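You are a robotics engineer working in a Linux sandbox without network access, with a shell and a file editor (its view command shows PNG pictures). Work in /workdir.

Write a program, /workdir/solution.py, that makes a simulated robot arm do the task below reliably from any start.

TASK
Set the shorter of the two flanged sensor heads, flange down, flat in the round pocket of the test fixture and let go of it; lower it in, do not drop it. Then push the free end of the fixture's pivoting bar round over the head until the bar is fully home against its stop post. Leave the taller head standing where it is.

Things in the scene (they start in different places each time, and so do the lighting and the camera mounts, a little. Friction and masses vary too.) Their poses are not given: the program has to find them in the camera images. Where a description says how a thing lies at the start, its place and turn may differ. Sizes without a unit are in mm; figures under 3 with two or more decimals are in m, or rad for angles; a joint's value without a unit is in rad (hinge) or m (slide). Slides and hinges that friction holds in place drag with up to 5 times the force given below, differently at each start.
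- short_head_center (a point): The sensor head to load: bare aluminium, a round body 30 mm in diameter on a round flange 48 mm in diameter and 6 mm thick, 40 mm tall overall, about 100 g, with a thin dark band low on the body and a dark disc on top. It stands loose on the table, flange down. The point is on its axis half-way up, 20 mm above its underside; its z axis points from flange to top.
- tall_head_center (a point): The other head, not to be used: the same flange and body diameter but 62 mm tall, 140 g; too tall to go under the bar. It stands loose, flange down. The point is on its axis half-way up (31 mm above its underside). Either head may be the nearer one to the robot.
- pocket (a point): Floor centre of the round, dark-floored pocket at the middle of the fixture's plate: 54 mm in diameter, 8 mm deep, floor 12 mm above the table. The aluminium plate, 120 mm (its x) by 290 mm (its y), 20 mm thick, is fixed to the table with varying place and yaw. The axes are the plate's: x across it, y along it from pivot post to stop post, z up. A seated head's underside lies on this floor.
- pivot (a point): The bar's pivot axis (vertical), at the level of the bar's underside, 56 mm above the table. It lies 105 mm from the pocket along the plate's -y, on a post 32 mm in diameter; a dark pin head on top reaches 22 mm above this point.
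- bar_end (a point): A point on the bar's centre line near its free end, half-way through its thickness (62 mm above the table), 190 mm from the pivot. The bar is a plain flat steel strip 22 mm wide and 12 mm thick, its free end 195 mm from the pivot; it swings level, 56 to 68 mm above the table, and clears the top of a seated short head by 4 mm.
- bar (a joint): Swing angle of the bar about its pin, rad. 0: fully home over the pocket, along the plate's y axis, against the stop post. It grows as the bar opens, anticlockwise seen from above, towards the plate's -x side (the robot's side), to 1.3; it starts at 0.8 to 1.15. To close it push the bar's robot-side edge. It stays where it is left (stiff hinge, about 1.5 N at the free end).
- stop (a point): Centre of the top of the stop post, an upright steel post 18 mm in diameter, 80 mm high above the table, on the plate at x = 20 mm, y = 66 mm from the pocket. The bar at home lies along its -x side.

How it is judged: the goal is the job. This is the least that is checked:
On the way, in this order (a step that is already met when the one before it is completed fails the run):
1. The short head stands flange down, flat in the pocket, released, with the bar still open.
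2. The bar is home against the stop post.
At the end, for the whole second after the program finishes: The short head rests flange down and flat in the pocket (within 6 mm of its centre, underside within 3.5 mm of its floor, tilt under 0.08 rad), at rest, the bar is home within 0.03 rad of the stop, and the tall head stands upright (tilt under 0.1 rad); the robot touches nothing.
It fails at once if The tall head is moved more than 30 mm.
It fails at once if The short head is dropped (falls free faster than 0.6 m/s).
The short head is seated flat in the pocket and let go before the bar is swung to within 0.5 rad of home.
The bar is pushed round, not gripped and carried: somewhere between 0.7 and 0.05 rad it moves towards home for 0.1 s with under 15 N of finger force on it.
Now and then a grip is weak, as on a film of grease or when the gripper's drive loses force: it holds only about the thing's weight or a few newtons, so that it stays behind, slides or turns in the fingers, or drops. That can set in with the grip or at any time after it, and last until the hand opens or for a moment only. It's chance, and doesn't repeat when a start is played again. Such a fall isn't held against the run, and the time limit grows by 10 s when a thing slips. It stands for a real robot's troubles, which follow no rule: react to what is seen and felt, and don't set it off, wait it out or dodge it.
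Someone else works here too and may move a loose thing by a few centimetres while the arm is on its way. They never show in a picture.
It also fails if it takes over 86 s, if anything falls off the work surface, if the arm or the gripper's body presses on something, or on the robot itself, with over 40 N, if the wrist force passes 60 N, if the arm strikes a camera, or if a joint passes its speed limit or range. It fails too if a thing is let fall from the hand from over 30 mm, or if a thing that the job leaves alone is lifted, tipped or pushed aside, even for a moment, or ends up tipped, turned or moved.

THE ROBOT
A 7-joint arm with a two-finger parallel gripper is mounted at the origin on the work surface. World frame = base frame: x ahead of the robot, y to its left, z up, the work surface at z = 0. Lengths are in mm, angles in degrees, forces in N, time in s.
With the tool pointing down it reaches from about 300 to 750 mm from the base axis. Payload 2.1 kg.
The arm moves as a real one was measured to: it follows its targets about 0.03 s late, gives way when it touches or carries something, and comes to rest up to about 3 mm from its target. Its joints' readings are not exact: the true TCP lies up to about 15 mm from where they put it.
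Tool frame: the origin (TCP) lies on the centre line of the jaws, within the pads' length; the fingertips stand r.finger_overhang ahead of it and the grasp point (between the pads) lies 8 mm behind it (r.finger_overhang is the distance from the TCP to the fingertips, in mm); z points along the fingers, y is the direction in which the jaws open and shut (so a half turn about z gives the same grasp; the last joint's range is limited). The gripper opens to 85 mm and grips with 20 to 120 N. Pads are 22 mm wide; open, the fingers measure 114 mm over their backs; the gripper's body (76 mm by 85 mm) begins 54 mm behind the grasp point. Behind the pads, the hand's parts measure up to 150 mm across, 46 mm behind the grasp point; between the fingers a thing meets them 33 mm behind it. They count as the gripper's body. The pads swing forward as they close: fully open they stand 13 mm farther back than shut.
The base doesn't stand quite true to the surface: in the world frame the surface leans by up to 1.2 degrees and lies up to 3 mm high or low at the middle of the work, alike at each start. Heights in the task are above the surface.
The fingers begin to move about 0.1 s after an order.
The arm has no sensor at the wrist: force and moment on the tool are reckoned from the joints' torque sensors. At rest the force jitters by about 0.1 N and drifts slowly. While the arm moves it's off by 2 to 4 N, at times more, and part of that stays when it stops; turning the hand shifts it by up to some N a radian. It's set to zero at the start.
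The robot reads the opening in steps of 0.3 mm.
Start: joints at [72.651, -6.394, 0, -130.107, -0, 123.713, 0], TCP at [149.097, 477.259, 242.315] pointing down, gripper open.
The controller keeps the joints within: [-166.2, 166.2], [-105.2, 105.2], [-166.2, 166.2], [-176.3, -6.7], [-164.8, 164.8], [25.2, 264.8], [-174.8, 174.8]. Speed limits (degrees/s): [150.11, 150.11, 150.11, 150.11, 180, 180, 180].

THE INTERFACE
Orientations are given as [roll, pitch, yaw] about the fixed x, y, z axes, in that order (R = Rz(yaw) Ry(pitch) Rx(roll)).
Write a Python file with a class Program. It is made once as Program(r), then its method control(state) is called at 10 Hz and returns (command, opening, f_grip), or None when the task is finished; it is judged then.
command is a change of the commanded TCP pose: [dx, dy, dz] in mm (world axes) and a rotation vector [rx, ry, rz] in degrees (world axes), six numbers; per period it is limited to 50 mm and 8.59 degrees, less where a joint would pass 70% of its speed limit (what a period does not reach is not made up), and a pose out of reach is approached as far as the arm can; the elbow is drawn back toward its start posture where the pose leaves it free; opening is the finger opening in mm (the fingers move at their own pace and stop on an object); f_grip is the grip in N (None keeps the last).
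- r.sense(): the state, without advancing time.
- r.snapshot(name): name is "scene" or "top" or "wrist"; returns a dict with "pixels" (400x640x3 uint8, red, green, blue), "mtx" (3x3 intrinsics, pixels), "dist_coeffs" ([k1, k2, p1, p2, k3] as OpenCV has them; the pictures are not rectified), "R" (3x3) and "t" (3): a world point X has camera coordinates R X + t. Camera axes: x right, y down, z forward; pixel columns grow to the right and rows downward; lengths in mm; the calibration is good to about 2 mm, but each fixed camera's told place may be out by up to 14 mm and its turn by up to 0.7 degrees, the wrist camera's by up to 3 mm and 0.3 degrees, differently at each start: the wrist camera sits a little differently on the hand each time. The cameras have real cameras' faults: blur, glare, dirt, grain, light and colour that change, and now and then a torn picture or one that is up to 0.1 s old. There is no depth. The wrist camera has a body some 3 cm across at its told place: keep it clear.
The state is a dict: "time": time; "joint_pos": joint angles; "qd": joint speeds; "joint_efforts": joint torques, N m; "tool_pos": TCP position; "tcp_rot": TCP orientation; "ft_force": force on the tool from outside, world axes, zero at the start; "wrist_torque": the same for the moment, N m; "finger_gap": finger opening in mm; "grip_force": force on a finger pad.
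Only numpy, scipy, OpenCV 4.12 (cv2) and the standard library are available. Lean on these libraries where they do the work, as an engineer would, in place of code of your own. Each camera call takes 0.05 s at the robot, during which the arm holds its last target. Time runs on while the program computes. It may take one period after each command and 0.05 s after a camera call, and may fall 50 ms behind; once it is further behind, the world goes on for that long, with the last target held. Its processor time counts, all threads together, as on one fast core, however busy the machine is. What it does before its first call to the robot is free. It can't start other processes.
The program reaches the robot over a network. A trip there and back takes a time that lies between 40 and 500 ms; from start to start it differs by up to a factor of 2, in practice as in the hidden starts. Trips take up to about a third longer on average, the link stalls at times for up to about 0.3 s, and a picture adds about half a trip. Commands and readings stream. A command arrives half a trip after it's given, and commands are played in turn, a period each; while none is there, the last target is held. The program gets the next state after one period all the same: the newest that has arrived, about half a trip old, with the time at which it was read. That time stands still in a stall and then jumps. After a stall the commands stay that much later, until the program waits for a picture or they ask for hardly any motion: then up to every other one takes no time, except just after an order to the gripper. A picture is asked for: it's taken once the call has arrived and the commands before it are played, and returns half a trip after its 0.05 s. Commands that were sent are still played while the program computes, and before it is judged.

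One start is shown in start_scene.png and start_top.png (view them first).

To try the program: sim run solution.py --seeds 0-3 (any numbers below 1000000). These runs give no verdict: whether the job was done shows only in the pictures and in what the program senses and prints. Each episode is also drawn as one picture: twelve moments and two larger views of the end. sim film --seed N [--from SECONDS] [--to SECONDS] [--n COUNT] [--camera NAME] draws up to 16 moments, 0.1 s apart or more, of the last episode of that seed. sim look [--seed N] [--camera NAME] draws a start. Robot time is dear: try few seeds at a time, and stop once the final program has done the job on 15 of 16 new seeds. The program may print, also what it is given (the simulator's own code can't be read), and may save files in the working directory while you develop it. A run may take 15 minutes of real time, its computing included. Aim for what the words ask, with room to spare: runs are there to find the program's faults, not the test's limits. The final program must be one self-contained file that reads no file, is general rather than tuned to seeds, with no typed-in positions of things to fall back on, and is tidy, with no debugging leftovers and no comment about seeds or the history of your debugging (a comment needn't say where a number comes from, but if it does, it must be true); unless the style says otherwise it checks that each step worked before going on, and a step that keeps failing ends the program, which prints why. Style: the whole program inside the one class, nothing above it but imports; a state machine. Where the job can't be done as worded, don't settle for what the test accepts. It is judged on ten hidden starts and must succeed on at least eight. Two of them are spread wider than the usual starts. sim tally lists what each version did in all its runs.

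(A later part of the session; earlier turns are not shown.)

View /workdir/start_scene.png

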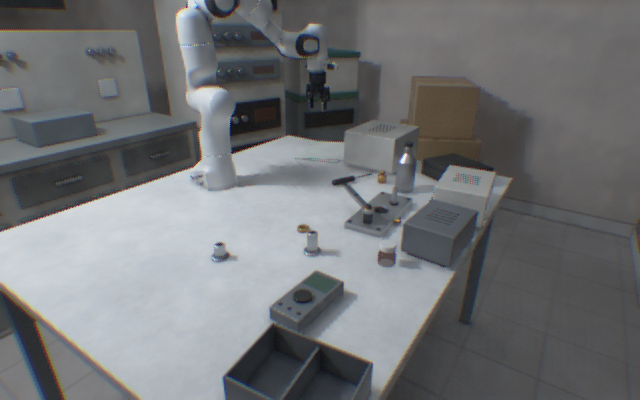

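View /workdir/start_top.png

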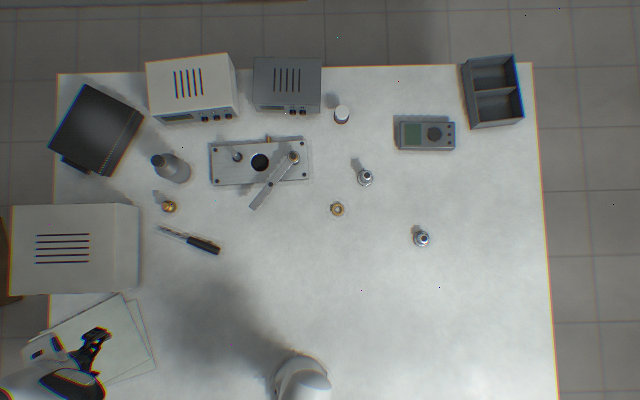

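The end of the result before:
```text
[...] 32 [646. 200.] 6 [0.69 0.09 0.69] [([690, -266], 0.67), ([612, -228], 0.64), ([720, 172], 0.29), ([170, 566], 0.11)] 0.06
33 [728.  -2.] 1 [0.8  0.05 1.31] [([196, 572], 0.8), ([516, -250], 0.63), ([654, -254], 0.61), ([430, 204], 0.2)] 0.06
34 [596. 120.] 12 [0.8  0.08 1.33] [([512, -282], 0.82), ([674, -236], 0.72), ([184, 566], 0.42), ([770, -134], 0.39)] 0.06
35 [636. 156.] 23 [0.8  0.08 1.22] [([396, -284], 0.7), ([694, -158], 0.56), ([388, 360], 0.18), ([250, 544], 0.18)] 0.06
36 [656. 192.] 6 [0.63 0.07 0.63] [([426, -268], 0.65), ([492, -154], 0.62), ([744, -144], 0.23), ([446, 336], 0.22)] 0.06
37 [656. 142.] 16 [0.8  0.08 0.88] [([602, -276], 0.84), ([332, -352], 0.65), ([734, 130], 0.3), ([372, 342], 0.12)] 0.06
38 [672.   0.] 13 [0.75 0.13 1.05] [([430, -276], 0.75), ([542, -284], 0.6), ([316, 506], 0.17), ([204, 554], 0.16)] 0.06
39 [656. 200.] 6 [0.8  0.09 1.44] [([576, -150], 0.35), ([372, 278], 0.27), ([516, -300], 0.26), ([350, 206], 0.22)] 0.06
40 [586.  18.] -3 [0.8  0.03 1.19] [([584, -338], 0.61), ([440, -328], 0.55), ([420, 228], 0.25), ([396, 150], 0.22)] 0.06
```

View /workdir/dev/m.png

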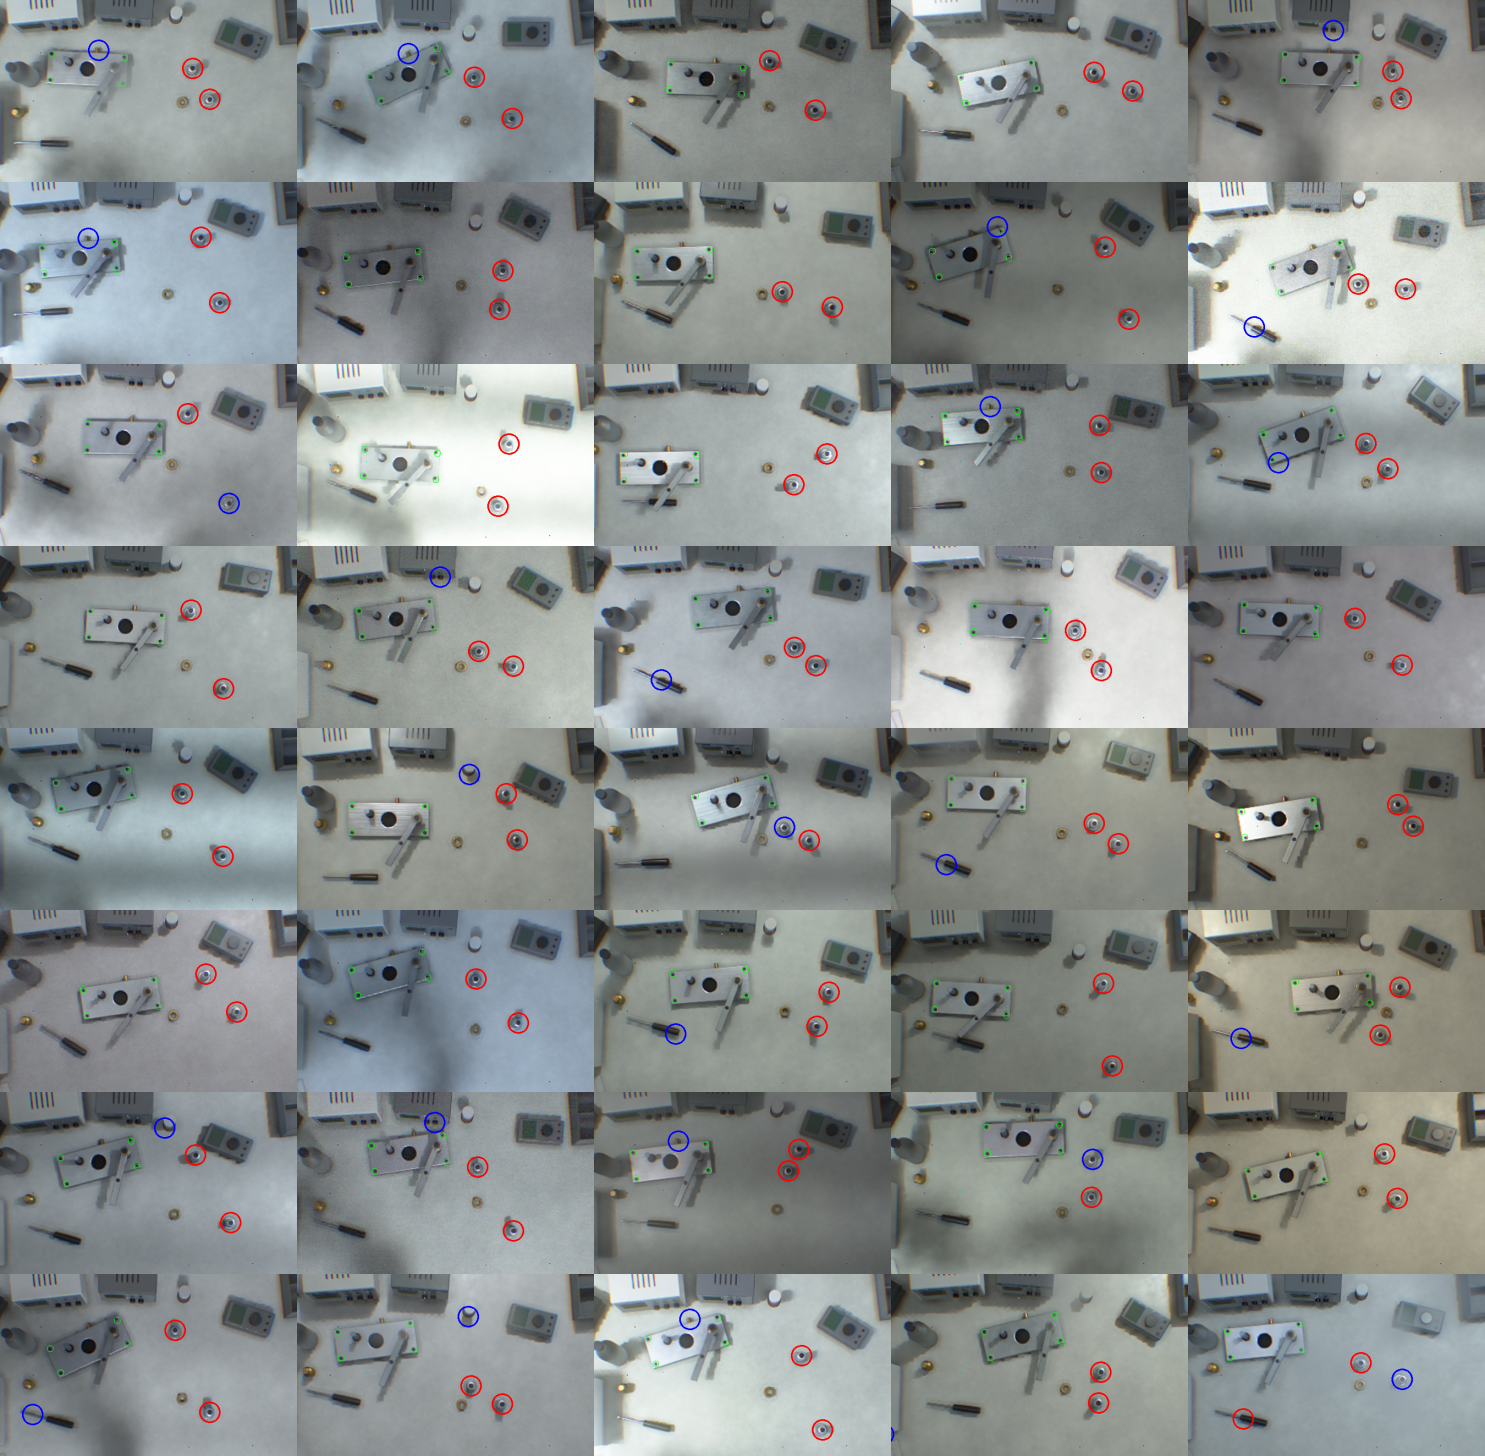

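```bash
cd /workdir; cat > solution.py <<'E'
import itertools
from types import SimpleNamespace

import cv2
import numpy as np
from scipy import ndimage
from scipy.optimize import least_squares
from scipy.spatial.transform import Rotation


class Program:
    """Seats the short sensor head in the fixture's pocket and pushes the bar home over it.

    A state machine: each state is a generator that yields one command per period and returns the
    next state. The top camera gives rough places. The wrist camera then measures dark discs (screw
    heads, the dot on the bar, the heads' tops) close to where the hand will work, so that most of
    the arm's own error cancels. Lengths are in mm, angles in rad, forces in N.
    """

    # Heads.
    SHORT, TALL = 40.0, 62.0
    FLANGE_R, BODY_R, DISC_R = 24.0, 15.0, 8.6

    # Fixture, in the plate's axes, from the centre of the pocket's rim.
    PLATE_HALF, PLATE_TOP = np.array([60.0, 145.0]), 20.0
    POCKET_R, POCKET_DEPTH = 27.0, 8.0
    SCREWS = np.array([[x, y, 0.5] for x in (-48, 48) for y in (-132, 132)])
    SCREW_R = 6.0
    PIVOT, STOP = np.array([0.0, -105.0]), np.array([20.0, 66.0])
    BAR_TOP, BAR_HALF, BAR_LENGTH = 48.0, 11.0, 195.0
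    DOT_ALONG, DOT_R = 105.0, 7.0

    # Hand and motion.
    PERIOD = 0.1
    PAD_HALF = 11.0
    WIDE, AJAR, GRIP = 85.0, 58.0, 60.0
    CRUISE = 235.0        # TCP height for travel and for overviews
    CARRY = 75.0          # underside of the carried head above the plate
    GRASP_DEPTH = 26.0    # fingertips below the head's top
    PUSH_DEPTH = 14.0     # fingertips below the bar's top
    TRIES = 4

    # Plan view of the work surface: world x, y of each cell.
    CELL = 2.0
    GRID = np.stack(np.meshgrid(np.arange(100, 860, CELL), np.arange(-700, 600, CELL), indexing="ij"), -1)

    def __init__(self, r):
        self.r = r
        self.now = None                 # latest readings
        self.pos = self.rot = None      # commanded TCP pose
        self.opening = self.WIDE
        self.holding = False
        self.failures = {}
        self.origin = self.axes = None  # pose of the fixture
        self.bar = None                 # angle of the bar
        self.spots = []                 # places that look like a head from the top camera
        self.clutter = None             # places where the top camera sees anything but table
        self.short = self.tall = None   # centres of the heads' tops
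        self.state = self.scan()

    def control(self, state):
        self.now = state
        if self.pos is None:
            self.adopt_pose()
        if self.holding and state["finger_gap"] < 2 * self.BODY_R - 6:
            self.holding = False
            self.state = self.retry(self.search, "the head slipped out of the fingers")()
        while True:
            try:
                return next(self.state), self.opening, self.GRIP
            except StopIteration as finished:
                if finished.value is None:
                    return None
                self.state = finished.value()

    def retry(self, state, why):
        """Count a failure; give the state to go on with, or the last one if it keeps happening."""
        self.failures[why] = self.failures.get(why, 0) + 1
        if self.failures[why] >= self.TRIES:
            print(f"Giving up after {self.TRIES} tries: {why}.")
            return self.give_up
        print(f"Trying again: {why}.")
        return state

    # ------------------------------------------------------------------ states

    def scan(self):
        """Find the fixture and likely heads with the top camera."""
        yield from self.hold(1)
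        view = self.picture("top")
        if not self.find_plate(view):
            return self.retry(self.scan, "the top camera shows no fixture")
        self.spots = self.find_spots(view)
        self.clutter = self.find_clutter(view)
        if len(self.spots) < 2:
            return self.retry(self.scan, "the top camera does not show two heads")
        return self.survey

    def survey(self):
        """Measure the fixture's pose and the bar's angle with the wrist camera."""
        view = yield from self.overview(gate=50)
        if view is None:
            return self.retry(self.survey, "the wrist camera does not show the plate and its bar")
        return self.identify

    def identify(self):
        """Measure the height of both heads to tell them apart."""
        heads = []
        for spot in self.spots:
            top = yield from self.measure_head(spot, [known for known, _ in heads])
            if top is not None:
                heads.append((top, spot))
            if len(heads) == 2:
                break
        heads.sort(key=lambda head: head[0][2])
        if len(heads) < 2 or heads[1][0][2] - heads[0][0][2] < 7:
            return self.retry(self.identify, "a short and a tall head could not be told apart")
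        (self.short, spot), (self.tall, _) = heads
        others = np.linalg.norm(self.clutter - spot, axis=1) > self.FLANGE_R + 10
        self.clutter = self.clutter[others] + self.short[:2] - spot
        return self.approach

    def approach(self):
        """Home in on the short head from just above it; it may have been moved."""
        self.opening = self.AJAR
        for height in (90, 40, 40, 40, 40):
            yield from self.move(self.short + (0, 0, height), self.grasp_yaw())
            view = yield from self.look()
            top = self.nearest_head(view, self.short, reach=90)
            if top is None:
                return self.retry(self.search, "the short head is not where it was")
            tall = self.nearest_head(view, self.tall, reach=60)
            if tall is not None and tall[2] > top[2] + 10:
                self.tall = tall
            shift, self.short = np.linalg.norm(top - self.short), top
            if height < 90 and shift < 5:
                return self.grasp
        return self.retry(self.approach, "the head's measured place does not settle")

    def grasp(self):
        """Lower the fingers round the head's body and close them."""
        sink = (0, 0, self.r.finger_overhang - self.GRASP_DEPTH)
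        blocked = yield from self.move(self.short + sink, speed=55, limit=10)
        top = None
        if not blocked:
            top = self.nearest_head((yield from self.look()), self.short, reach=10)
        if top is None:
            yield from self.move(self.short + (0, 0, 50))
            return self.retry(self.approach, "the fingers did not get round the head")
        self.short = top
        yield from self.move(top + sink, speed=30)
        yield from self.fingers(0)
        if abs(self.now["finger_gap"] - 2 * self.BODY_R) > 3:
            yield from self.let_go()
            return self.retry(self.approach, "the fingers did not close on the head's body")
        self.holding = True
        return self.lift

    def lift(self):
        """Raise the head a little and see that it has come along."""
        rise = np.array([0, 0, 15.0])
        yield from self.move(self.pos + rise, speed=50)
        top = self.nearest_head((yield from self.look()), self.short + rise, reach=10, rise=25)
        if top is None or top[2] < self.short[2] + rise[2] - 5:
            yield from self.creep(-rise, limit=4, speed=10)
            yield from self.let_go()
            return self.retry(self.approach, "the head did not come up with the hand")
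        return self.carry

    def carry(self):
        """Take the head over the bar and the posts to above the pocket."""
        height = self.origin[2] + self.CARRY + self.hang()
        yield from self.move(np.r_[self.pos[:2], height], speed=200)
        yield from self.move(np.r_[self.origin[:2], height], self.plate_yaw() + np.pi / 3, speed=280)
        return self.align

    def align(self):
        """Centre the head over the pocket, seeing both in the same picture."""
        for _ in range(6):
            view = yield from self.look()
            top = self.nearest_head(view, self.pos + (0, 0, self.SHORT - self.hang()), reach=15, rise=25)
            rim = self.find_rim(view)
            if top is None or rim is None:
                continue
            self.short = top
            error = rim + (0, 0, 18 + self.SHORT) - top
            if np.linalg.norm(error) < 4:
                yield from self.move(self.pos + error - (0, 0, 13), speed=40)
                return self.insert
            yield from self.move(self.pos + error, speed=100)
        return self.retry(self.carry, "the head could not be lined up with the pocket")

    def insert(self):
        """Lower the head from 5 mm above the rim until it touches, and let go if that is the floor."""
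        rim = self.pos[2] - 5
        touch = yield from self.creep(np.array([0, 0, -(5 + self.POCKET_DEPTH + 6)]), limit=4)
        if touch is not None and rim - touch[2] < self.POCKET_DEPTH / 2:
            yield from self.move(np.r_[self.pos[:2], rim + 18], speed=60)
            return self.retry(self.align, "the head landed on the pocket's rim")
        yield from self.let_go()
        return self.check_seat

    def check_seat(self):
        """See that the head stands in the middle of the pocket."""
        view = yield from self.overview()
        if view is None:
            return self.retry(self.check_seat, "the loaded fixture could not be measured")
        seated = self.on_plate((0, 0), self.SHORT - self.POCKET_DEPTH)
        tops = [self.on_level(view, disc.slope, seated[2]) for disc in self.head_discs(view)]
        if not any(np.linalg.norm(top - seated) < 5 for top in tops):
            return self.retry(self.search, "the head is not seated in the pocket")
        return self.push

    def push(self):
        """Push the bar round with the side of the shut fingers until the stop post is felt."""
        touching = self.BAR_HALF + self.PAD_HALF
        level = self.BAR_TOP - self.PUSH_DEPTH + self.r.finger_overhang

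        def beside(angle, along, gap=0.0):
            return self.on_plate(self.on_bar(angle, along, -touching - gap), level)

        along = max((172, 180, 160, 148),
                    key=lambda a: min(np.linalg.norm((beside(self.bar, a, 14) - self.tall)[:2]), 60))
        start = beside(self.bar, along, 14)
        self.opening = 0
        yield from self.move(start + (0, 0, 50), self.plate_yaw() + self.bar)
        yield from self.settle()
        blocked = yield from self.move(start, speed=70, limit=12)
        if not blocked:
            first, last = self.bar + 14 / along, 9 / along
            for share in self.ramp((first - last) * along / 90):
                angle = first + share * (last - first)
                yield self.step(beside(angle, along), self.downward(self.plate_yaw() + min(angle, self.bar)))
                if np.linalg.norm(self.now["ft_force"]) > 30:
                    break
            else:
                yield from self.creep(self.axes[:, 0] * 24, limit=9)
            yield from self.move(self.pos - self.rot.apply((15, 0, 0)), speed=60)
        yield from self.move(self.pos + (0, 0, 60))
        self.opening = self.WIDE
        return self.check_bar

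    def check_bar(self):
        """See that the bar is home."""
        view = yield from self.overview(camera_x=-30)
        if view is None:
            return self.retry(self.check_bar, "the closed fixture could not be measured")
        if self.bar > 0.02:
            return self.retry(self.push, "the bar is not home")
        print("Done: the short head is seated and the bar is home.")
        return None

    def search(self):
        """Look round for the short head after it was moved, dropped or badly seated."""
        self.opening = self.WIDE
        here = self.pos[:2]
        yield from self.move(np.r_[here, self.CRUISE])
        for place in (here, (here + self.short[:2]) / 2, self.short[:2], self.origin[:2]):
            top = yield from self.measure_head(place, [self.tall], reach=160)
            if top is not None:
                self.short = top
                return self.approach
        return self.retry(self.search, "the short head is not standing anywhere in sight")

    def give_up(self):
        """Stop with the arm at rest."""
        yield from self.hold(2)

    # ------------------------------------------------------------------ motion

    def adopt_pose(self):
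        """Reckon the next moves from where the arm has actually come to rest."""
        self.pos = np.array(self.now["tool_pos"], float)
        self.rot = Rotation.from_euler("xyz", self.now["tcp_rot"], degrees=True)

    @staticmethod
    def downward(yaw):
        return Rotation.from_euler("xyz", (np.pi, 0, yaw))

    def ramp(self, time_at_top_speed):
        """Shares of the way, one per period, with a smooth start and stop."""
        count = max(4, int(np.ceil(1.5 * time_at_top_speed / self.PERIOD)) + 2)
        u = np.arange(1, count + 1) / count
        return u * u * (3 - 2 * u)

    def step(self, pos, rot):
        command = np.r_[pos - self.pos, (rot * self.rot.inv()).as_rotvec(degrees=True)]
        self.pos, self.rot = pos, rot
        return command

    def hold(self, periods):
        for _ in range(periods):
            yield np.zeros(6)

    def move(self, goal, yaw=None, speed=320, limit=np.inf):
        """Move in a straight line; stop and return True if the force changes by more than limit."""
        start, rot, force = self.pos, self.rot, self.now["ft_force"]
        turn = np.zeros(3) if yaw is None else (self.downward(yaw) * rot.inv()).as_rotvec()
        for share in self.ramp(max(np.linalg.norm(goal - start) / speed, np.linalg.norm(turn) / 1.2)):
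            yield self.step(start + share * (goal - start), Rotation.from_rotvec(share * turn) * rot)
            if np.linalg.norm(self.now["ft_force"] - force) > limit:
                return True
        return False

    def settle(self):
        """Wait until the commands sent have been played: a picture is only taken after them."""
        yield from self.hold(2)
        self.picture("wrist")

    def creep(self, travel, limit, speed=6.0):
        """Move slowly until the opposing force grows by limit; return where, or None if it never does."""
        line = self.pos
        yield from self.settle()
        length = np.linalg.norm(travel)
        way, force = travel / length, self.now["ft_force"]
        steps = int(length / (speed * self.PERIOD))
        for count in range(steps + 6):
            stray = self.now["tool_pos"] - line
            stray -= way * (stray @ way)
            advance = way * speed * self.PERIOD * (count < steps)
            yield self.step(self.pos + advance - 0.08 * stray, self.rot)
            if (force - self.now["ft_force"]) @ way > limit:
                touch = np.array(self.now["tool_pos"])
                yield self.step(self.pos - way * max((self.pos - touch) @ way - 1, 0), self.rot)
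                return touch
        return None

    def fingers(self, opening):
        """Order an opening and wait until the fingers have moved and stopped."""
        self.opening = opening
        before = last = self.now
        for _ in range(25):
            yield from self.hold(1)
            gap = self.now["finger_gap"]
            stopped = self.now["time"] > last["time"] + 0.05 and abs(gap - last["finger_gap"]) < 0.2
            if abs(gap - opening) < 2 or (stopped and abs(gap - before["finger_gap"]) > 3):
                return
            last = self.now

    def let_go(self):
        self.holding = False
        yield from self.fingers(self.AJAR)
        yield from self.move(self.pos + (0, 0, 75), speed=150)

    def look(self):
        """Come to rest and take a wrist picture, with the dark discs in it."""
        yield from self.hold(3)
        view = self.picture("wrist")
        view.discs = self.find_discs(view)
        self.adopt_pose()
        return view

    def overview(self, gate=15, camera_x=-70):
        """Measure the fixture and its bar from above, changing the viewpoint if marks are hidden."""
        for shift in ((0, 0), (-25, -45), (10, 35)):
            goal = self.on_plate(np.add((camera_x + 76, 0), shift), 0)
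            yield from self.move(np.r_[goal[:2], self.CRUISE], self.plate_yaw())
            view = yield from self.look()
            if self.fit_plate(view, gate) and self.fit_bar(view):
                return view
        return None

    def measure_head(self, place, known, reach=70):
        """Triangulate the top of a head near place, other than the known ones, from two pictures."""
        yaw = np.arctan2(place[1], place[0]) + 0.4
        side = 55 * np.array([-np.sin(yaw), np.cos(yaw)])
        views = []
        for goal in sorted((place + side, place - side), key=lambda p: np.linalg.norm(p - self.pos[:2])):
            yield from self.move(np.r_[goal, self.CRUISE - 20], yaw)
            views.append((yield from self.look()))
        found = []
        for pair in itertools.product(*map(self.head_discs, views)):
            rows = np.vstack([np.c_[np.eye(2), disc.slope] for disc in pair])
            sums = np.concatenate([v.centre[:2] + disc.slope * v.centre[2] for v, disc in zip(views, pair)])
            top = np.linalg.lstsq(rows, sums, rcond=None)[0]
            radii = np.array([disc.size * (v.centre[2] - top[2]) for v, disc in zip(views, pair)])
            if (np.linalg.norm(rows @ top - sums) < 3 and np.all(abs(radii - self.DISC_R) < 0.9)
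                    and self.SHORT - 25 < top[2] < self.TALL + 25
                    and np.linalg.norm(top[:2] - place) < reach
                    and all(np.linalg.norm((top - other)[:2]) > 35
                            for other in [*known, self.on_plate(self.PIVOT, 0)])):
                found.append(top)
        return min(found, key=lambda top: np.linalg.norm(top[:2] - place), default=None)

    # ---------------------------------------------------------------- geometry

    def hang(self):
        """How far the underside of a well-gripped head is below the TCP."""
        return self.SHORT - self.GRASP_DEPTH + self.r.finger_overhang

    def plate_yaw(self):
        return np.arctan2(self.axes[1, 0], self.axes[0, 0])

    def on_plate(self, xy, z):
        return self.origin + self.axes @ np.r_[xy, z]

    def on_bar(self, angle, along, across=0.0):
        """Plate x, y of a point that turns with the bar; across is positive towards home."""
        cos, sin = np.cos(angle), np.sin(angle)
        return self.PIVOT + (across * cos - along * sin, across * sin + along * cos)

    @staticmethod
    def fan(angles):
        return np.stack([np.cos(angles), np.sin(angles)], -1)

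    def grasp_yaw(self):
        """The hand's yaw that keeps the fingers farthest from the head's neighbours."""
        fixture = [self.STOP] + [self.on_bar(self.bar, a) for a in np.linspace(-10, self.BAR_LENGTH, 15)]
        high = np.array([self.tall] + [self.on_plate(xy, 0) for xy in fixture])[:, :2] - self.short[:2]
        low = self.clutter - self.short[:2]
        low = low[np.linalg.norm(low, axis=1) < 110]
        easy = np.arctan2(self.short[1], self.short[0]) + 0.9

        def nearness(points, yaw, span):
            across, along = abs(self.fan(np.array([yaw, yaw + np.pi / 2])) @ points.T)
            return np.exp(-np.hypot(across, np.maximum(along - span, 0)) / 12)

        def cost(yaw):
            return (300 * nearness(high, yaw, 55).max() + 0.1 * nearness(low, yaw, 45).sum()
                    + 0.5 * abs(yaw - easy))

        return min(easy + np.linspace(-np.pi / 2, np.pi / 2, 19), key=cost)

    # ----------------------------------------------------------------- cameras

    def picture(self, camera):
        view = SimpleNamespace(**self.r.snapshot(camera))
        self.now = self.r.sense()
        view.centre = -view.R.T @ view.t
        view.grey = cv2.GaussianBlur(cv2.cvtColor(view.pixels.astype(np.float32), cv2.COLOR_RGB2GRAY), (0, 0), 1)
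        return view

    @staticmethod
    def sample(view, image, xy, z):
        """The image's values at a two-dimensional array of world points on level z."""
        seen = xy @ view.R[:, :2].T + (z * view.R[:, 2] + view.t)
        if np.any(view.dist_coeffs):
            pixels = cv2.projectPoints(seen.reshape(-1, 3), np.zeros(3), np.zeros(3), view.mtx, view.dist_coeffs)[0]
        else:
            pixels = (seen / seen[..., 2:]) @ view.mtx[:2].T
        return cv2.remap(image, pixels.reshape(xy.shape).astype(np.float32), None, cv2.INTER_LINEAR,
                         borderMode=cv2.BORDER_REPLICATE)

    @staticmethod
    def slopes(view, pixels):
        """For each pixel, how far its ray runs in world x and y per mm of descent."""
        flat = cv2.undistortPoints(pixels.reshape(-1, 1, 2), view.mtx, view.dist_coeffs).reshape(-1, 2)
        rays = np.c_[flat, np.ones(len(flat))] @ view.R
        return rays[:, :2] / -rays[:, 2:]

    @staticmethod
    def on_level(view, slope, z):
        return view.centre + np.r_[slope, -1] * (view.centre[2] - z)

    # -------------------------------------------------------------- top camera

    def plan(self, view, z):
        """Log colour of the picture laid out on the grid at level z."""
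        flat = self.sample(view, view.pixels, self.GRID, z).astype(np.float32)
        return np.log(cv2.GaussianBlur(flat, (0, 0), 0.8) + 12)

    def read(self, layer, xy):
        cells = np.moveaxis((xy - self.GRID[0, 0]) / self.CELL, -1, 0)
        return ndimage.map_coordinates(layer, cells, order=1, mode="nearest")

    def darkness(self, layer, inner, outer):
        """How much darker a disc of radius inner is than the darkest part of a ring of radius outer."""
        disc = cv2.getStructuringElement(cv2.MORPH_ELLIPSE, (2 * int(inner / self.CELL) + 1,) * 2)
        radius = int(outer / self.CELL)
        ring = cv2.circle(np.zeros((2 * radius + 1,) * 2, np.uint8), (radius, radius), radius, 1)
        return cv2.erode(layer, ring) - cv2.filter2D(layer, -1, disc / disc.sum())

    def peaks(self, score, count):
        found = (score == ndimage.maximum_filter(score, 31)) & (score > 0)
        order = np.argsort(-score[found])[:count]
        return zip(self.GRID[found][order], score[found][order])

    def find_plate(self, view):
        """Rough pose of the fixture: a dark pocket with four screws round it."""
        layer = self.plan(view, self.PLATE_TOP).mean(2)
        screws = ndimage.maximum_filter(np.clip(self.darkness(layer, 3, 10), 0, 0.25), 3)
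        turns = Rotation.from_euler("z", np.arange(-80, 80.0), degrees=True).as_matrix()
        patterns = (self.SCREWS @ turns.transpose(0, 2, 1))[..., :2]
        best = 0.0
        for centre, dark in self.peaks(self.darkness(layer, self.POCKET_R - 3, self.POCKET_R + 7), 8):
            scores = self.read(screws, centre + patterns).sum(1) * min(dark, 0.5)
            scores = ndimage.uniform_filter1d(scores, 3)
            if scores.max() > best:
                best = scores.max()
                self.origin, self.axes = np.r_[centre, self.PLATE_TOP], turns[scores.argmax()]
        return best > 0.1

    def find_spots(self, view):
        """Likely heads, best first: a dark spot in colourless metal above a round flange."""
        level = (self.SHORT + self.TALL) / 2
        colour, ground = self.plan(view, level), self.plan(view, 4).mean(2)
        yellow = cv2.blur(colour[..., 0] - colour[..., 2], (15, 15))
        score = self.darkness(colour.mean(2), 5, 12) - 2 * np.maximum(yellow - np.median(yellow) - 0.08, 0)
        from_plate = (self.GRID - self.origin[:2]) @ self.axes[:2, :2]
        radius = np.linalg.norm(self.GRID, axis=-1)
        hand = view.centre + (self.pos - view.centre) * (view.centre[2] - level) / (view.centre[2] - self.pos[2])
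        score[(abs(from_plate) < self.PLATE_HALF + 12).all(-1) | (radius < 260) | (radius > 800)
              | (np.linalg.norm(self.GRID - hand[:2], axis=-1) < 150)] = 0
        rays = self.fan(np.linspace(0, 2 * np.pi, 24, endpoint=False))
        shifts = np.array(list(itertools.product((-3, 0, 3), repeat=2)))
        spokes = shifts[:, None, None] + rays[:, None] * (self.FLANGE_R + np.arange(-4, 5, 2))[:, None]
        ranked = []
        for centre, dark in self.peaks(score, 15):
            edges = abs(np.diff(self.read(ground, centre + spokes))).max(-1)
            around = self.read(ground, centre + 1.6 * self.FLANGE_R * rays)
            busy = np.median(abs(around - np.roll(around, 1)))
            ranked.append((dark * np.percentile(edges, 20, axis=1).max() / (busy + 0.03), centre))
        return [centre for _, centre in sorted(ranked, key=lambda spot: -spot[0])[:4]]

    def find_clutter(self, view):
        colour = self.plan(view, 25)[::2, ::2]
        table = cv2.medianBlur((colour * 45).astype(np.uint8), 61) / 45
        return self.GRID[::2, ::2][abs(colour - table).max(2) > 0.25]

    # ------------------------------------------------------------ wrist camera

    def find_discs(self, view):
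        """Dark level discs: the slope of the ray to each one's centre, and its radius per mm of descent."""
        ellipses = []
        for level in np.geomspace(6, 245, 36):
            contours, _ = cv2.findContours((view.grey < level).astype(np.uint8), cv2.RETR_LIST,
                                           cv2.CHAIN_APPROX_NONE)
            for contour in contours:
                area = -cv2.contourArea(contour, True) if 20 <= len(contour) <= 500 else 0
                if area > 0.06 * len(contour) ** 2:
                    centre, (minor, major), angle = cv2.fitEllipse(contour)
                    if minor > 0.7 * major and abs(4 * area / (np.pi * minor * major) - 1) < 0.05:
                        ellipses.append((np.array(centre), minor / 2, major / 2, np.radians(angle)))
        discs = []
        for disc in sorted((self.trace_disc(view, *e) for e in ellipses), key=lambda disc: disc.misfit):
            if disc.misfit < 0.1 and all(np.linalg.norm(disc.slope - other.slope) > 0.5 * disc.size
                                         or abs(np.log(disc.size / other.size)) > 0.25 for other in discs):
                discs.append(disc)
        return discs

    def trace_disc(self, view, centre, minor, major, angle):
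        """Follow a dark ellipse's edge to a fraction of a pixel and fit a level circle to it."""
        outline = self.fan(np.linspace(0, 2 * np.pi, 40, endpoint=False)) * (minor, major)
        outline = outline @ self.fan(np.array([angle, angle + np.pi / 2]))
        outward = outline / np.linalg.norm(outline, axis=1, keepdims=True)
        steps = np.linspace(-3.5, 3.5, 21)
        probes = (centre + outline[:, None] + outward[:, None] * steps[:, None]).astype(np.float32)
        rises = np.gradient(cv2.remap(view.grey, probes, None, cv2.INTER_LINEAR,
                                      borderMode=cv2.BORDER_REPLICATE), axis=1)
        weights = np.maximum(rises - 0.6 * rises.max(1, keepdims=True), 1e-9)
        edge = self.slopes(view, centre + outline + outward * (weights @ steps / weights.sum(1))[:, None])
        good = edge
        for _ in range(3):
            fit = np.linalg.lstsq(np.c_[2 * good, np.ones(len(good))], (good ** 2).sum(1), rcond=None)[0]
            size = np.sqrt(fit[2] + fit[:2] @ fit[:2])
            errors = abs(np.linalg.norm(edge - fit[:2], axis=1) - size)
            good = edge[errors <= 3 * np.median(errors)]
        return SimpleNamespace(slope=fit[:2], size=size, misfit=errors.mean() / size)

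    def head_discs(self, view):
        """The discs that are truly round and not ringed with brass."""
        rays = self.fan(np.linspace(0, 2 * np.pi, 24, endpoint=False))
        rings = np.array([1.35, 4.0])[:, None, None] * self.DISC_R * rays
        discs = []
        for disc in view.discs:
            top = self.head_top(view, disc)
            colour = np.log(self.sample(view, view.pixels, top[:2] + rings, top[2]) + 12.0)
            ring, table = np.median(colour[..., 0] - colour[..., 2], axis=1)
            if disc.misfit < 0.05 and ring - table < 0.22:
                discs.append(disc)
        return discs

    def head_top(self, view, disc):
        """Where a head's top is, its distance judged by the size of its disc."""
        return self.on_level(view, disc.slope, view.centre[2] - self.DISC_R / disc.size)

    def nearest_head(self, view, expected, reach, rise=12):
        """The head's top nearest to expected, within reach of it sideways and within rise in height."""
        offsets = [self.head_top(view, disc) - expected for disc in self.head_discs(view)]
        near = [offset for offset in offsets if np.linalg.norm(offset[:2]) < reach and abs(offset[2]) < rise]
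        return expected + min(near, key=np.linalg.norm) if near else None

    def fit_plate(self, view, gate):
        """Refine the fixture's pose from the screws and the pocket seen within gate of their places."""
        marks = [(screw, self.SCREW_R, 0.4) for screw in self.SCREWS]
        marks.append((np.array([0, 0, -2.0]), self.POCKET_R, 1.2))
        depth = view.centre[2] - self.origin[2]
        matches = []
        for point, radius, spread in marks:
            place = self.origin + self.axes @ point
            near = [disc for disc in view.discs if abs(disc.size * depth / radius - 1) < 0.25
                    and np.linalg.norm(self.on_level(view, disc.slope, place[2]) - place) < gate]
            if near:
                matches.append((point, min(near, key=lambda disc: disc.misfit).slope, spread))

        def residuals(pose, points, slopes, spreads):
            rays = pose[:3] + Rotation.from_euler("xyz", pose[3:]).apply(points) - view.centre
            return np.r_[((rays[:, :2] + slopes * rays[:, 2:]) / spreads[:, None]).ravel(), pose[3:5] / 0.02]

        guess = np.r_[self.origin, 0, 0, self.plate_yaw()]
        for count in range(len(matches), 2, -1):
            fit = min((least_squares(residuals, guess, method="lm", args=tuple(map(np.array, zip(*some))))
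                       for some in itertools.combinations(matches, count)), key=lambda fit: fit.cost)
            if fit.cost < 12 and abs(fit.x[2] - self.PLATE_TOP) < 28:
                self.origin, self.axes = fit.x[:3], Rotation.from_euler("xyz", fit.x[3:]).as_matrix()
                return True
        return False

    def fit_bar(self, view):
        """Measure the bar's angle by the dark dot on it."""
        level = self.origin[2] + self.BAR_TOP
        dots = []
        for disc in view.discs:
            x, y = ((self.on_level(view, disc.slope, level) - self.origin) @ self.axes)[:2] - self.PIVOT
            angle, wrong_size = np.arctan2(-x, y), abs(disc.size * (view.centre[2] - level) - self.DOT_R)
            if abs(np.hypot(x, y) - self.DOT_ALONG) < 6 and wrong_size < 0.9 and -0.1 < angle < 1.4:
                dots.append((wrong_size, angle))
        if dots:
            self.bar = min(dots)[1]
        return bool(dots)

    def find_rim(self, view):
        """Centre of the pocket's rim, by its near side, where the plate meets the dark floor directly."""
        bearing = np.arctan2(*(view.centre - self.origin)[1::-1])
        rays = self.fan(bearing + np.linspace(-1.1, 1.1, 31))
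        centre = self.origin[:2]
        for span in (10, 1.5):
            trials = centre + list(itertools.product(np.linspace(-span, span, 17), repeat=2))
            inside, outside = (self.sample(view, view.grey, trials[:, None] + radius * rays, self.origin[2])
                               for radius in (self.POCKET_R - 1, self.POCKET_R + 1))
            best = np.sqrt(np.maximum(outside - inside, 0)).mean(1).argmax()
            centre = trials[best]
        return np.r_[centre, self.origin[2]] if np.mean(outside[best] > 1.2 * inside[best]) > 0.7 else None
E
cat > dev/wrap.py <<'E'

import pickle, zlib, time as _t
_P=Program
class Program(_P):
    def __init__(s,r):
        super().__init__(r); s.L=[]; s.T=[]; s.nm=None; s.id=None
        np.set_printoptions(precision=1,suppress=True,linewidth=200)
    def picture(s,c):
        v=super().picture(c)
        if s.id is None: s.id='%08x'%zlib.crc32(v.t.tobytes()); print('ID',s.id)
        s.L.append(dict(cam=c,state=s.state.__name__,now=s.now,v={k:getattr(v,k) for k in('pixels','mtx','dist_coeffs','R','t')},
            mem={k:getattr(s,k) for k in ('origin','axes','bar','short','tall','pos')}))
        return v
    def nearest_head(s,v,e,*a,**k):
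        r=super().nearest_head(v,e,*a,**k)
        if e is not s.tall: print('    head',r,None if r is None else (r-e, s.rot.inv().apply(r-s.pos)))
        return r
    def find_rim(s,v):
        r=super().find_rim(v); print('    rim',None if r is None else r-s.origin); return r
    def fit_bar(s,v):
        r=super().fit_bar(v); print('    plate',s.origin,Rotation.from_matrix(s.axes).as_euler('xyz',degrees=True),'bar',r,s.bar and round(s.bar,3))
        if s.state.__name__=='check_seat':
            q=s.on_plate((0,0),32); print('    seat',min([s.on_level(v,d.slope,q[2])-q for d in s.head_discs(v)],key=np.linalg.norm,default=None))
        return r
    def measure_head(s,p,*a,**k):
        r=yield from super().measure_head(p,*a,**k); print('    tri',p,r); return r
    def creep(s,t,*a,**k):
        p=s.pos; r=yield from super().creep(t,*a,**k); print('    creep',None if r is None else r-p); return r
    def control(s,st):
        try: c=super().control(st)
        except Exception:
            import traceback; traceback.print_exc(); print(traceback.format_exc()); c=None
        s.T.append((s.state.__name__,st,s.pos.copy(),s.opening))
        ch=s.state.__name__!=s.nm
        if ch: s.nm=s.state.__name__; print('%.1f'%st['time'],s.nm)
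        if c is None or ch or len(s.T)>=20:
            with open(f'dev/log/{s.id}.pkl','ab') as f: pickle.dump((s.L,s.T),f)
            s.L=[];s.T=[]
        return c
E
cat > dev/run.sh <<'E'
#!/bin/bash
cd /workdir; mkdir -p dev/log; cat solution.py dev/wrap.py $2 > dev/dbg.py
sim run dev/dbg.py --seeds $1 > dev/out.txt; cat dev/out.txt >> dev/all.txt
awk '/^seed [0-9]+:/{s=$2; sub(":","",s)} /ID /{system("mv dev/log/"$2".pkl dev/log/s"s".pkl")}' dev/out.txt
cat dev/out.txt
E
cat > dev/u.py <<'E'
import pickle,sys,cv2,numpy as np
sys.path.insert(0,'/workdir')
np.set_printoptions(precision=2,suppress=True,linewidth=200)
def load(s):
    L=[];T=[]
    with open(f'/workdir/dev/log/s{s}.pkl','rb') as f:
        while True:
            try: a,b=pickle.load(f)
            except EOFError: break
            L+=a;T+=b
    return L,T
def prog(e):
    from solution import Program
    class R:
        finger_overhang=11.
        def snapshot(s,c): return e['v']
        def sense(s): return e['now']
    p=Program(R()); v=p.picture(e['cam']); p.__dict__.update(e['mem']); p.adopt_pose()
    if e['cam']=='wrist': v.discs=p.find_discs(v)
    return p,v
def sheet(ims,n=3,f=1):
    ims=[cv2.resize(i,None,fx=f,fy=f,interpolation=cv2.INTER_AREA if f<1 else cv2.INTER_CUBIC) for i in ims]
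    while len(ims)%n: ims.append(ims[0]*0)
    cv2.imwrite('/workdir/dev/m.png',np.vstack([np.hstack(ims[i:i+n]) for i in range(0,len(ims),n)]))
def pic(e,t=''):
    i=e['v']['pixels'][:,:,::-1].copy(); cv2.putText(i,f"{t} {e['state']} {e['now']['time']:.1f}",(5,22),0,.8,(0,0,255),2); return i
if __name__=='__main__':
    L,T=load(sys.argv[1]); sheet([pic(e,i) for i,e in enumerate(L) if len(sys.argv)<3 or e['state'] in sys.argv[2:]],4,.6)
E
chmod +x dev/run.sh; dev/run.sh 1-2
```

```text
seed 1: ran (61.73 s, 0.17 s of it while the program computed)
  peaks (forces smoothed over 0.04 s; joint_speed as a share of its limit): {'wrist_N': 2.2, 'joint_speed': 0.71}
  printed:
    0.0 scan
    ID 7b7a697b
    0.0 survey
        plate [638.6  79.9  27.2] [-0.9  0.  24.8] bar True 0.906
    3.9 identify
        tri [ 598. -140.] [ 620.5 -164.1   47.1]
        tri [ 450. -274.] None
        tri [778.  26.] None
        tri [562.  30.] None
    Trying again: a short and a tall head could not be told apart.
        tri [ 598. -140.] [ 620.4 -164.4   47.8]
        tri [ 450. -274.] None
        tri [778.  26.] None
        tri [562.  30.] None
    Trying again: a short and a tall head could not be told apart.
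        tri [ 598. -140.] [ 620.4 -164.4   47.7]
        tri [ 450. -274.] None
        tri [778.  26.] None
        tri [562.  30.] None
    Trying again: a short and a tall head could not be told apart.
        tri [ 598. -140.] [ 620.3 -164.4   47.8]
        tri [ 450. -274.] None
        tri [778.  26.] None
        tri [562.  30.] None
    Giving up after 4 tries: a short and a tall head could not be told apart.
    59.7 give_up
seed 2: ran (39.63 s, 0.19 s of it while the program computed)
  peaks (forces smoothed over 0.04 s; joint_speed as a share of its limit): {'wrist_N': 5.19, 'joint_speed': 0.36}; upsets: ['short_head was moved 19 mm at 11.6 s']
  printed:
    0.0 scan
    ID 2521af6a
    0.0 survey
        plate [609.8  75.   25.6] [-0.3 -1.2  0.1] bar True 1.0
    3.8 identify
        tri [ 682. -154.] [ 678.1 -157.2   45.6]
        tri [ 508. -324.] [ 500.5 -324.5   69.2]
    10.0 approach
        head [ 691.7 -166.    52. ] (array([13.6, -8.8,  6.4]), array([-2.4, 14.9, 83.4]))
        head [ 691.2 -166.    54. ] (array([-0.6,  0. ,  2. ]), array([ 0.1, -0.3, 38.4]))
    14.1 grasp
        head [ 692.3 -164.6   50.4] (array([ 1.1,  1.4, -3.6]), array([  2.3,  -0.1, -11.1]))
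    17.8 lift
        head [ 688.8 -166.4   70.4] (array([-3.5, -1.8,  5. ]), array([ -4.9,  -1.7, -21.4]))
    18.8 carry
    21.6 align
        head None None
        rim [-3.1  1.2  0. ]
        head None None
        rim [-3.1  1.2  0. ]
        head None None
        rim [-3.1  1.2  0. ]
        head None None
        rim [-3.1  1.2  0. ]
        head None None
        rim [-3.1  1.2  0. ]
        head None None
        rim [-3.1  1.4  0. ]
    Trying again: the head could not be lined up with the pocket.
    24.8 carry
    25.9 align
        head None None
        rim [-3.1  1.4  0. ]
        head None None
        rim [-3.1  1.4  0. ]
        head None None
        rim [-3.1  1.4  0. ]
        head None None
        rim [-3.1  1.4  0. ]
        head None None
        rim [-3.1  1.4  0. ]
        head None None
        rim [-3.1  1.4  0. ]
    Trying again: the head could not be lined up with the pocket.
    29.0 carry
    30.1 align
        head None None
        rim [-3.1  1.4  0. ]
        head None None
        rim [-3.1  1.4  0. ]
        head None None
        rim [-3.1  1.4  0. ]
        head None None
        rim [-3.1  1.4  0. ]
        head None None
        rim [-3.1  1.4  0. ]
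        head None None
        rim [-3.1  1.4  0. ]
    Trying again: the head could not be lined up with the pocket.
    33.4 carry
    34.4 align
        head None None
        rim [-3.1  1.4  0. ]
        head None None
        rim [-3.1  1.4  0. ]
        head None None
        rim [-3.1  1.4  0. ]
        head None None
        rim [-3.1  1.4  0. ]
        head None None
        rim [-3.1  1.4  0. ]
        head None None
        rim [-3.1  1.4  0. ]
    Giving up after 4 tries: the head could not be lined up with the pocket.
    37.5 give_up
seed 1 drawn, picture: /workdir/pics/film_4_1.png
seed 2 drawn, picture: /workdir/pics/film_4_2.png
2 run
```

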